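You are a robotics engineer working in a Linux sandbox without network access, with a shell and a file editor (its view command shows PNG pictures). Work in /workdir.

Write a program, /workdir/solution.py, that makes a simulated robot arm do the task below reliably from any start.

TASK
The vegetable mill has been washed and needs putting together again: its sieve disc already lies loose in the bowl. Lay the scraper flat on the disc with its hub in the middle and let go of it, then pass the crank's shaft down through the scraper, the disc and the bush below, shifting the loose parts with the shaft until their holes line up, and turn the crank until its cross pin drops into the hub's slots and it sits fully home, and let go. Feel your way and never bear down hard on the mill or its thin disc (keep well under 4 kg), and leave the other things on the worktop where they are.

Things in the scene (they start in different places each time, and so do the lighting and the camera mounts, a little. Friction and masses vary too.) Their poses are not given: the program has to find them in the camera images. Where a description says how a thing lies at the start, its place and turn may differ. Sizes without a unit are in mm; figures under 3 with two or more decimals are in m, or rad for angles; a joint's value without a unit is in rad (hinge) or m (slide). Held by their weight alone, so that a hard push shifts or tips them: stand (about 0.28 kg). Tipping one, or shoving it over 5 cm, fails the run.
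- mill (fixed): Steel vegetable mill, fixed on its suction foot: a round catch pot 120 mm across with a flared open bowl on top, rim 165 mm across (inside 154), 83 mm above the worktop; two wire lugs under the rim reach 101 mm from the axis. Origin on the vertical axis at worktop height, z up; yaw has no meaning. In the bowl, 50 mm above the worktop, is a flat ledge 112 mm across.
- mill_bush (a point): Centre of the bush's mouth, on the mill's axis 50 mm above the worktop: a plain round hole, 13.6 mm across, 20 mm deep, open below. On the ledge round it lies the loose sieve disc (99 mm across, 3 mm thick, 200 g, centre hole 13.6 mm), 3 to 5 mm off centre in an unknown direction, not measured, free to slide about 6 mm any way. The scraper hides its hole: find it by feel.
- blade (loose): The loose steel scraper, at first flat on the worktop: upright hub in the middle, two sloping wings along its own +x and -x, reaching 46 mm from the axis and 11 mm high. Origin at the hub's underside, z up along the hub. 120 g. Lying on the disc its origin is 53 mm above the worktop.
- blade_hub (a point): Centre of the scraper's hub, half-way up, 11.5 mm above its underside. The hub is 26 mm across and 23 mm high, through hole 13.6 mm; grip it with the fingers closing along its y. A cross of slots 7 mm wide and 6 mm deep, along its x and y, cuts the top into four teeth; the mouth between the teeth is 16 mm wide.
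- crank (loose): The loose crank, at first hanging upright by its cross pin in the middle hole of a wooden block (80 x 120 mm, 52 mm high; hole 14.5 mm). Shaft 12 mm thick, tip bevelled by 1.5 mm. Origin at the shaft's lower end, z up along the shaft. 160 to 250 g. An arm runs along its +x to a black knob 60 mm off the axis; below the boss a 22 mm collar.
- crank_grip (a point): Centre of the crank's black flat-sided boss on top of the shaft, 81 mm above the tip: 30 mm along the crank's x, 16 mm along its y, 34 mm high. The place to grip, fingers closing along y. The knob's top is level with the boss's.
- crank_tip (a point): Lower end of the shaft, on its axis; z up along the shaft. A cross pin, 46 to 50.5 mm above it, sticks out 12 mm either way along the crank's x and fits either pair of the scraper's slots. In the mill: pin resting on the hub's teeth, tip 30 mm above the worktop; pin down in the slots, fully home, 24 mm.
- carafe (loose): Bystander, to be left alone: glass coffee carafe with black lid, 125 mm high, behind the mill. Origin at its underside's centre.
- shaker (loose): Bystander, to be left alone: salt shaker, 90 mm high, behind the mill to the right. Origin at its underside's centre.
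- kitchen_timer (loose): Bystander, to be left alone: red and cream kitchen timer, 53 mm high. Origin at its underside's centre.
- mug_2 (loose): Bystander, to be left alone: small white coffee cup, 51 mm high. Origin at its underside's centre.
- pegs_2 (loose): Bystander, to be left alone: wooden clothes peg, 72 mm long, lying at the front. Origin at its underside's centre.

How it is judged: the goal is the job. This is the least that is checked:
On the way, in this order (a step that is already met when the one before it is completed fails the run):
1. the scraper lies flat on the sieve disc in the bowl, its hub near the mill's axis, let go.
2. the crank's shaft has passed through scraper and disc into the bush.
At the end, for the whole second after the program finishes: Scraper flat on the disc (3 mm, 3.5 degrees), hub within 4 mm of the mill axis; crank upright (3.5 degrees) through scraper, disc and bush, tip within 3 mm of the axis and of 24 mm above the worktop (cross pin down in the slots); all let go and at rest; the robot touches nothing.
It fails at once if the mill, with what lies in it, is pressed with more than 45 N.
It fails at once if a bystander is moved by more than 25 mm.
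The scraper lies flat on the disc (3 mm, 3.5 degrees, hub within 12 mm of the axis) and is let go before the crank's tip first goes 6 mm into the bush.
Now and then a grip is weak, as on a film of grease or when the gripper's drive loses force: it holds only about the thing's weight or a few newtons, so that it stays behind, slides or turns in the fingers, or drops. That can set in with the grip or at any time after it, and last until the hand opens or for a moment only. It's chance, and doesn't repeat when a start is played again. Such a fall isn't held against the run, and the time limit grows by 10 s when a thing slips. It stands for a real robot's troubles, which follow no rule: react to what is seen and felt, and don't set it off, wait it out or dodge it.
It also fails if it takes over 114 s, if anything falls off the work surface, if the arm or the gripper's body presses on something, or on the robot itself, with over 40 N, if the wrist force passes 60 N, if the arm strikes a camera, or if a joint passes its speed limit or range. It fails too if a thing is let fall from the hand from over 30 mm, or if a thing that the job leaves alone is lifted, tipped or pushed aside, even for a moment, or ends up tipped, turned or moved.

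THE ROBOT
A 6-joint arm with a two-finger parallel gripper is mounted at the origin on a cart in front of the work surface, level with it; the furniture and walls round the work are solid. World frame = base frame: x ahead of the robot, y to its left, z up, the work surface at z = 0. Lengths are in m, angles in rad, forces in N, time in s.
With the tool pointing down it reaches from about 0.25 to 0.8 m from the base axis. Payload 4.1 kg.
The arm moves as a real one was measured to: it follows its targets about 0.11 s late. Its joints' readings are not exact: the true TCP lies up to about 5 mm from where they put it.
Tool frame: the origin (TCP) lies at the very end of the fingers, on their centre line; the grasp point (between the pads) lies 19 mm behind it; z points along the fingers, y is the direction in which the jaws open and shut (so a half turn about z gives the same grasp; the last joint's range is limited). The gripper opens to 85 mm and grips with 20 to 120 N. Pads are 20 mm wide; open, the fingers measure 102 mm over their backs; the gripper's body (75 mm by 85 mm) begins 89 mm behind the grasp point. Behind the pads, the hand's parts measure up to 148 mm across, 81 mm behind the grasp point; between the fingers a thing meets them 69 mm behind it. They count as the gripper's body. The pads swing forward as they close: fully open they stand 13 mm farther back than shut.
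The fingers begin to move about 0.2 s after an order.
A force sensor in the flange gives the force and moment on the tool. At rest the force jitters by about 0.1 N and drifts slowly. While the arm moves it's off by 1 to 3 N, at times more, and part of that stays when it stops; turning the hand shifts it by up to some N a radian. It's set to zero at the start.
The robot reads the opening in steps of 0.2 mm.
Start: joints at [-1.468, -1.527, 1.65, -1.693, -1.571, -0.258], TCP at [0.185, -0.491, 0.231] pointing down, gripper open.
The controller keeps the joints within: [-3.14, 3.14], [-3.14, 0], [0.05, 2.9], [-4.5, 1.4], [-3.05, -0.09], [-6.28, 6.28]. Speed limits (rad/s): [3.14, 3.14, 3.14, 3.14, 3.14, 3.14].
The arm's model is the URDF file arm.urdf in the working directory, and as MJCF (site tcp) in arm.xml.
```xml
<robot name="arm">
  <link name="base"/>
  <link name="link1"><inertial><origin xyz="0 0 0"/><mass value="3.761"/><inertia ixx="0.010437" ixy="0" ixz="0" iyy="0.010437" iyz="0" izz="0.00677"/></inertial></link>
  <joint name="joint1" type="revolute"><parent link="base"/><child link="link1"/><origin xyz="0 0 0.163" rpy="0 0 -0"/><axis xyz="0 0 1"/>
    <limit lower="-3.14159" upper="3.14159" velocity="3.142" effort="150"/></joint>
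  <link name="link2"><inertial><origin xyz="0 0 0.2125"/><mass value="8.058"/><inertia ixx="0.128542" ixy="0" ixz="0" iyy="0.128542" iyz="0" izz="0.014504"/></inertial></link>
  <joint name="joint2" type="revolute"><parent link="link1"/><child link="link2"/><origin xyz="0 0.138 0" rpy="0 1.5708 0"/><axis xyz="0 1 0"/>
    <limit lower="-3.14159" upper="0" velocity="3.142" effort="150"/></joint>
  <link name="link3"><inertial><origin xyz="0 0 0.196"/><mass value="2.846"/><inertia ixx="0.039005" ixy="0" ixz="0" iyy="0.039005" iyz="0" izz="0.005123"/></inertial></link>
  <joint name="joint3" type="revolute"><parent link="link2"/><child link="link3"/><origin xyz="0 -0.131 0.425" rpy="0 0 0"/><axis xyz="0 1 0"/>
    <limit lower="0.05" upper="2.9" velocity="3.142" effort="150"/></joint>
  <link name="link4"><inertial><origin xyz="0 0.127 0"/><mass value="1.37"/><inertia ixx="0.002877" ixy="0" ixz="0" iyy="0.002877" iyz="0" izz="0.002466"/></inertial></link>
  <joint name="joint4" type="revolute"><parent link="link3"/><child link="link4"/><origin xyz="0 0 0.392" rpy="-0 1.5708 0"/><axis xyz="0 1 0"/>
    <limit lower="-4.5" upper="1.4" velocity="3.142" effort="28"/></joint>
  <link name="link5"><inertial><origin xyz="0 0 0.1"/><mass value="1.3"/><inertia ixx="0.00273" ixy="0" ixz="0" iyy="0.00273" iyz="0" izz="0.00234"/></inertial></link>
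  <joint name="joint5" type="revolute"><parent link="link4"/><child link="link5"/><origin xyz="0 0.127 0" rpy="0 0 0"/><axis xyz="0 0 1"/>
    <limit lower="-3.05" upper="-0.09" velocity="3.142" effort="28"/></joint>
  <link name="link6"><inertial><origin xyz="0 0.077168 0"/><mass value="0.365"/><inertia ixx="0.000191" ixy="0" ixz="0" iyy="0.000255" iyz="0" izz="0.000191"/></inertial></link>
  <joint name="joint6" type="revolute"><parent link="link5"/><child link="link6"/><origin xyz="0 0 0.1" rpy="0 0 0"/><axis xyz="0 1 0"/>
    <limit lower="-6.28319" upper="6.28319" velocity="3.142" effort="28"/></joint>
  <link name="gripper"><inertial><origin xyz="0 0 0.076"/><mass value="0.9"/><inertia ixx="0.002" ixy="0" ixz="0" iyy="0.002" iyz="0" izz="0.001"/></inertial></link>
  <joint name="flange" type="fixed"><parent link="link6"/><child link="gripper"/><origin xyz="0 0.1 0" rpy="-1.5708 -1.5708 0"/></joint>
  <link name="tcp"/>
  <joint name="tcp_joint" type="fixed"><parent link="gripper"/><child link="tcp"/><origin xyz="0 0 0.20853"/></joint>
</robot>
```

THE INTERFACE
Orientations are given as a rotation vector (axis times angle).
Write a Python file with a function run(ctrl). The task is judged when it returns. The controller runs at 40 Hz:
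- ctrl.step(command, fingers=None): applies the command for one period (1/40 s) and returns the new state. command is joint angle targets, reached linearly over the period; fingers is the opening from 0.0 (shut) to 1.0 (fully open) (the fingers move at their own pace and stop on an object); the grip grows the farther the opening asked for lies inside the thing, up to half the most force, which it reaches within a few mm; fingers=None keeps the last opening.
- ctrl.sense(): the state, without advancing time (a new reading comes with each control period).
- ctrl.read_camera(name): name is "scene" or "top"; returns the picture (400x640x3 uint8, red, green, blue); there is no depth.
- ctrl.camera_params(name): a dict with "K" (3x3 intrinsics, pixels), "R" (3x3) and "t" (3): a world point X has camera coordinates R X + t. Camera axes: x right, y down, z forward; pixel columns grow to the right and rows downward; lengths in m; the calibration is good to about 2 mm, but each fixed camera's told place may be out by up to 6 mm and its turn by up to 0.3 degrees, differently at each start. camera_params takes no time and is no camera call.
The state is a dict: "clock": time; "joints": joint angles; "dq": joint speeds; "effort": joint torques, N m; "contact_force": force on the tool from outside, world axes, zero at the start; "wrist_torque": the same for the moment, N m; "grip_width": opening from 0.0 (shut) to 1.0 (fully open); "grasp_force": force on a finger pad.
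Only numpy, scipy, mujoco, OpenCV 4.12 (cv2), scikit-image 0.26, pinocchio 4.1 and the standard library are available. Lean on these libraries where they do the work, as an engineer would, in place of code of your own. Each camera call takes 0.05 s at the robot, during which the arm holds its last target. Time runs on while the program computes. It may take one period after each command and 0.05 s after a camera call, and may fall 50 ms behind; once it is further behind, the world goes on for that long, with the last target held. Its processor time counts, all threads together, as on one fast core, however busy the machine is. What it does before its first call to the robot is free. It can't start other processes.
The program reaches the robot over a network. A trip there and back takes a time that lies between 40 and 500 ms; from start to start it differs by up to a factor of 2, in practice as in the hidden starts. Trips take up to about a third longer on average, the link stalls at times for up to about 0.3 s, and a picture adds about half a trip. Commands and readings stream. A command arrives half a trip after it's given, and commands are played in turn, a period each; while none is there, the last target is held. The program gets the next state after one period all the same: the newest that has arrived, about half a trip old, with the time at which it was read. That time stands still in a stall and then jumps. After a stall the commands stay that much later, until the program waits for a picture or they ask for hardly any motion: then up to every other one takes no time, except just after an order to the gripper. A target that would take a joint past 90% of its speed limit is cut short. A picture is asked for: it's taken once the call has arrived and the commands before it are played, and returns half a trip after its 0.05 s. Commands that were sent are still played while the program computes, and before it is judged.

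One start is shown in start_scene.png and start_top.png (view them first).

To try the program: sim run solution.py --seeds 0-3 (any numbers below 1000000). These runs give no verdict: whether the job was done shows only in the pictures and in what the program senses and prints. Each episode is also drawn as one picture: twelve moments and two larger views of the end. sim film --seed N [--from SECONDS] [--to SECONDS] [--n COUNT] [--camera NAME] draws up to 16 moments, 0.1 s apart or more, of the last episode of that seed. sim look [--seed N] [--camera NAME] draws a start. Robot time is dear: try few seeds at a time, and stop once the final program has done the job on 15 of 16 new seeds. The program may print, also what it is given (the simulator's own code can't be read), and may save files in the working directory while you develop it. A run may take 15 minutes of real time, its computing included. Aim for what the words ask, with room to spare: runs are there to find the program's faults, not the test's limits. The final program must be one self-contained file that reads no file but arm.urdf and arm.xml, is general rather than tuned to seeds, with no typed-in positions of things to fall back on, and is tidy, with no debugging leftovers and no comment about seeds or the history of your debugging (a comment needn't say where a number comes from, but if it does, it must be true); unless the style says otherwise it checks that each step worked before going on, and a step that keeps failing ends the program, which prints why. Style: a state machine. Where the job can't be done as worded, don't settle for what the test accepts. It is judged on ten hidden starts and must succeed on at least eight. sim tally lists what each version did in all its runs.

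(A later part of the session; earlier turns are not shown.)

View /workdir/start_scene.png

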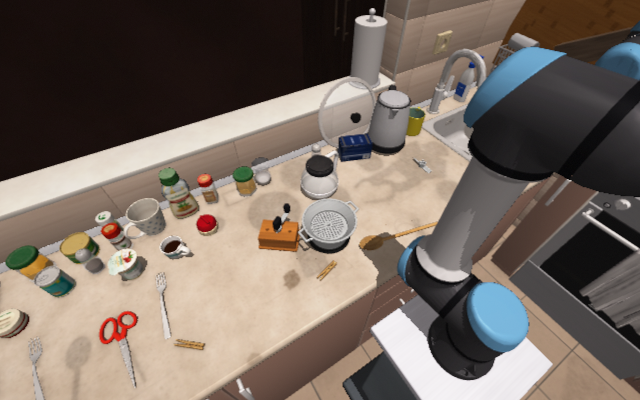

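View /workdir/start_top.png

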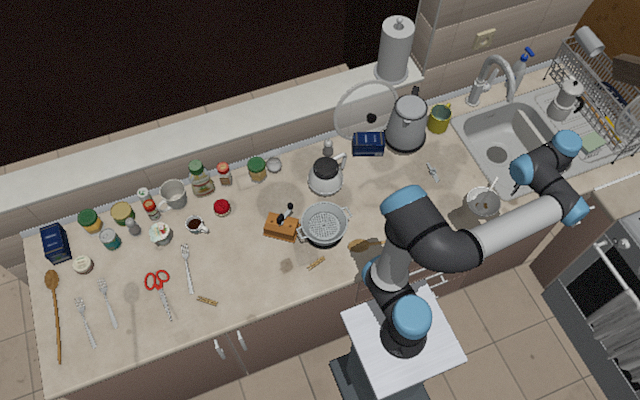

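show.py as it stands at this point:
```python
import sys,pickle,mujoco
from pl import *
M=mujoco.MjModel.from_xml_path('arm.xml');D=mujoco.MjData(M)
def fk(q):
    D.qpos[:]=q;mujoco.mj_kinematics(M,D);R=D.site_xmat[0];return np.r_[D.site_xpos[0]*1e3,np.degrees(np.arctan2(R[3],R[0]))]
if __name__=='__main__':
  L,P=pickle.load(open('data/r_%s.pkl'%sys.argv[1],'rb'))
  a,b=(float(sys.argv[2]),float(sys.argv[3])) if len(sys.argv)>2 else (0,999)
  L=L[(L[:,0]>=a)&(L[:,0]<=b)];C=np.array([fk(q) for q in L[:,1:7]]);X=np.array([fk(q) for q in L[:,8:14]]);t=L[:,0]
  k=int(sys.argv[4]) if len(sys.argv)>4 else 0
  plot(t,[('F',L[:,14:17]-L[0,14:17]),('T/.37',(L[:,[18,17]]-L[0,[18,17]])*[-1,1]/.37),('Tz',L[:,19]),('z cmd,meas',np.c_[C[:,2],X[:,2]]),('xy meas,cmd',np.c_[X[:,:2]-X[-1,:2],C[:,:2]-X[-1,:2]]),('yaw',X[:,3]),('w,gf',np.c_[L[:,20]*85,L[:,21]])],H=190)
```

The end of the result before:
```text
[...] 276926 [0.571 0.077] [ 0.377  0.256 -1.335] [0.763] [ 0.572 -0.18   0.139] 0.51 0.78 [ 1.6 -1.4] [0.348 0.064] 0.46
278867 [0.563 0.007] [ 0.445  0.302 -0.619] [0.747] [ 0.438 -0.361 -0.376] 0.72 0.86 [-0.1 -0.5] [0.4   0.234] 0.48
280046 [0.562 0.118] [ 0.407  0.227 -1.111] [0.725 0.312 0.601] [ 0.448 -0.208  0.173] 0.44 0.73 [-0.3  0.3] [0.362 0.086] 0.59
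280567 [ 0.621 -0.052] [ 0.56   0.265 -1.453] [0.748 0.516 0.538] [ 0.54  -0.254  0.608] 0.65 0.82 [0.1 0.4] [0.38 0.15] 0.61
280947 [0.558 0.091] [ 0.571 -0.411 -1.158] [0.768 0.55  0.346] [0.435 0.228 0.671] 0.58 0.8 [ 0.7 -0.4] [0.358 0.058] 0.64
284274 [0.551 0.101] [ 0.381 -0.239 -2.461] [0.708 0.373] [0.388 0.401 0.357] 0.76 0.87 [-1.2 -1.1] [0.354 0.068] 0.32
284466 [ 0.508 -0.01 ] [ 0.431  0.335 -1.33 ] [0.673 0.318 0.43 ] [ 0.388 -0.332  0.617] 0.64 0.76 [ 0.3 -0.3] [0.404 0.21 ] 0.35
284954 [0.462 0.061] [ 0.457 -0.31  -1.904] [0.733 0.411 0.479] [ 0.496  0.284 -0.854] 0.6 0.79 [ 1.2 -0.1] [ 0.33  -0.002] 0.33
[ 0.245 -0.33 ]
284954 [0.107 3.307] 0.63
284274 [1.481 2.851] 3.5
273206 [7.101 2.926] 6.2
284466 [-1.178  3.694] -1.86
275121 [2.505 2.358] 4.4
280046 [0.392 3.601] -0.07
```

```bash
cd /workdir; t(){ (cat solution.py fault.py; echo "$2"; cat tail.py) > dev.py; sim run dev.py --seeds $1; }
t 14 "inject('enter_disc',0.2,15.85,9999);twist_scraper(0.5)"
t 15 "inject('lay_scraper',1.1,30,10)"
t 16 "inject('carry_crank',1.0,15.9,12)"
```

```text
seed 14: ran (81.67 s, 0.13 s of it while the program computed)
  peaks (forces smoothed over 0.04 s; joint_speed as a share of its limit): {'wrist_N': 16.79, 'joint_speed': 0.7}
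  printed:
    data/r_285851.pkl
       0.0 s  look
       0.5 s  feel_mill
      19.3 s  pick_scraper
      23.4 s  lay_scraper
      29.9 s  centre_scraper
      35.0 s  pick_crank
      38.5 s  carry_crank
    knob [-2.895 -0.851]
      41.2 s  gauge_crank
    gauge -0.4271667865816814 64.59527771349389
      48.5 s  enter_hub
      55.6 s  enter_disc
       INJECT enter_disc 0.2 15.85 9999
              setback: the grip has given way
      56.3 s  regrip_high
      58.3 s  enter_disc
      60.5 s  enter_bush
       stopped 49.563294077296234 [-2.321  1.61  10.513]
       sank [1.966 0.128]
      65.6 s  seat_crank
       stopped 32.978896836519375 [-1.523 -2.133  7.241]
              setback: the shaft stuck in the bush
      73.0 s  sound_crank
              the crank's tip is 24.0 mm above the worktop
      78.9 s  withdraw
    The mill is together.
seed 14 drawn, picture: /workdir/pics/film_36_14.png
1 run
seed 15: ran (93.47 s, 0.27 s of it while the program computed)
  peaks (forces smoothed over 0.04 s; joint_speed as a share of its limit): {'wrist_N': 17.58, 'joint_speed': 0.66}
  printed:
    data/r_271811.pkl
       0.0 s  look
       0.6 s  feel_mill
      20.5 s  pick_scraper
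      24.0 s  lay_scraper
       INJECT lay_scraper 1.1 30 10
              setback: the scraper fell from the fingers
      26.3 s  seek_scraper
      30.0 s  slide_scraper
      43.9 s  centre_scraper
      46.7 s  pick_crank
      50.4 s  carry_crank
    knob [-0.881  1.652]
      53.2 s  gauge_crank
    gauge 0.6753009898636461 65.57968565249999
      61.6 s  enter_hub
      68.9 s  enter_disc
       stopped 52.94762401383596 [-1.542  0.254  8.105]
       sank [-3.183  2.364]
      75.9 s  enter_bush
      78.0 s  seat_crank
       stopped 23.74645245283854 [-3.948  0.231 10.804]
      84.7 s  sound_crank
              the crank's tip is 23.9 mm above the worktop
      90.8 s  withdraw
    The mill is together.
seed 15 drawn, picture: /workdir/pics/film_37_15.png
1 run
seed 16: ran (44.04 s, 0.17 s of it while the program computed)
  peaks (forces smoothed over 0.04 s; joint_speed as a share of its limit): {'wrist_N': 16.12, 'joint_speed': 0.66}
  printed:
    data/r_263976.pkl
       0.0 s  look
       0.4 s  feel_mill
      19.8 s  pick_scraper
      23.6 s  lay_scraper
      29.6 s  centre_scraper
      32.5 s  pick_crank
      36.1 s  carry_crank
       INJECT carry_crank 1.0 15.9 12
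              setback: the part is gone from the fingers
      39.0 s  seek_crank
              setback: the crank is not in its stand, and I cannot stand up one that has fallen
    Giving up in seek_crank: the crank is not in its stand, and I cannot stand up one that has fallen.
seed 16 drawn, picture: /workdir/pics/film_38_16.png
1 run
```

```bash
cd /workdir; python show.py 285851 55 81; python -c "
from show import *
J=[]
for f in ('36_14','37_15','38_16'):
  im=cv2.imread('pics/film_%s.png'%f);J.append(cv2.resize(im[800:1000,800:1060],None,fx=2.6,fy=2.6,interpolation=cv2.INTER_CUBIC))
cv2.imwrite('z2.png',np.hstack(J))"
```

View /workdir/z2.png

View /workdir/z.png

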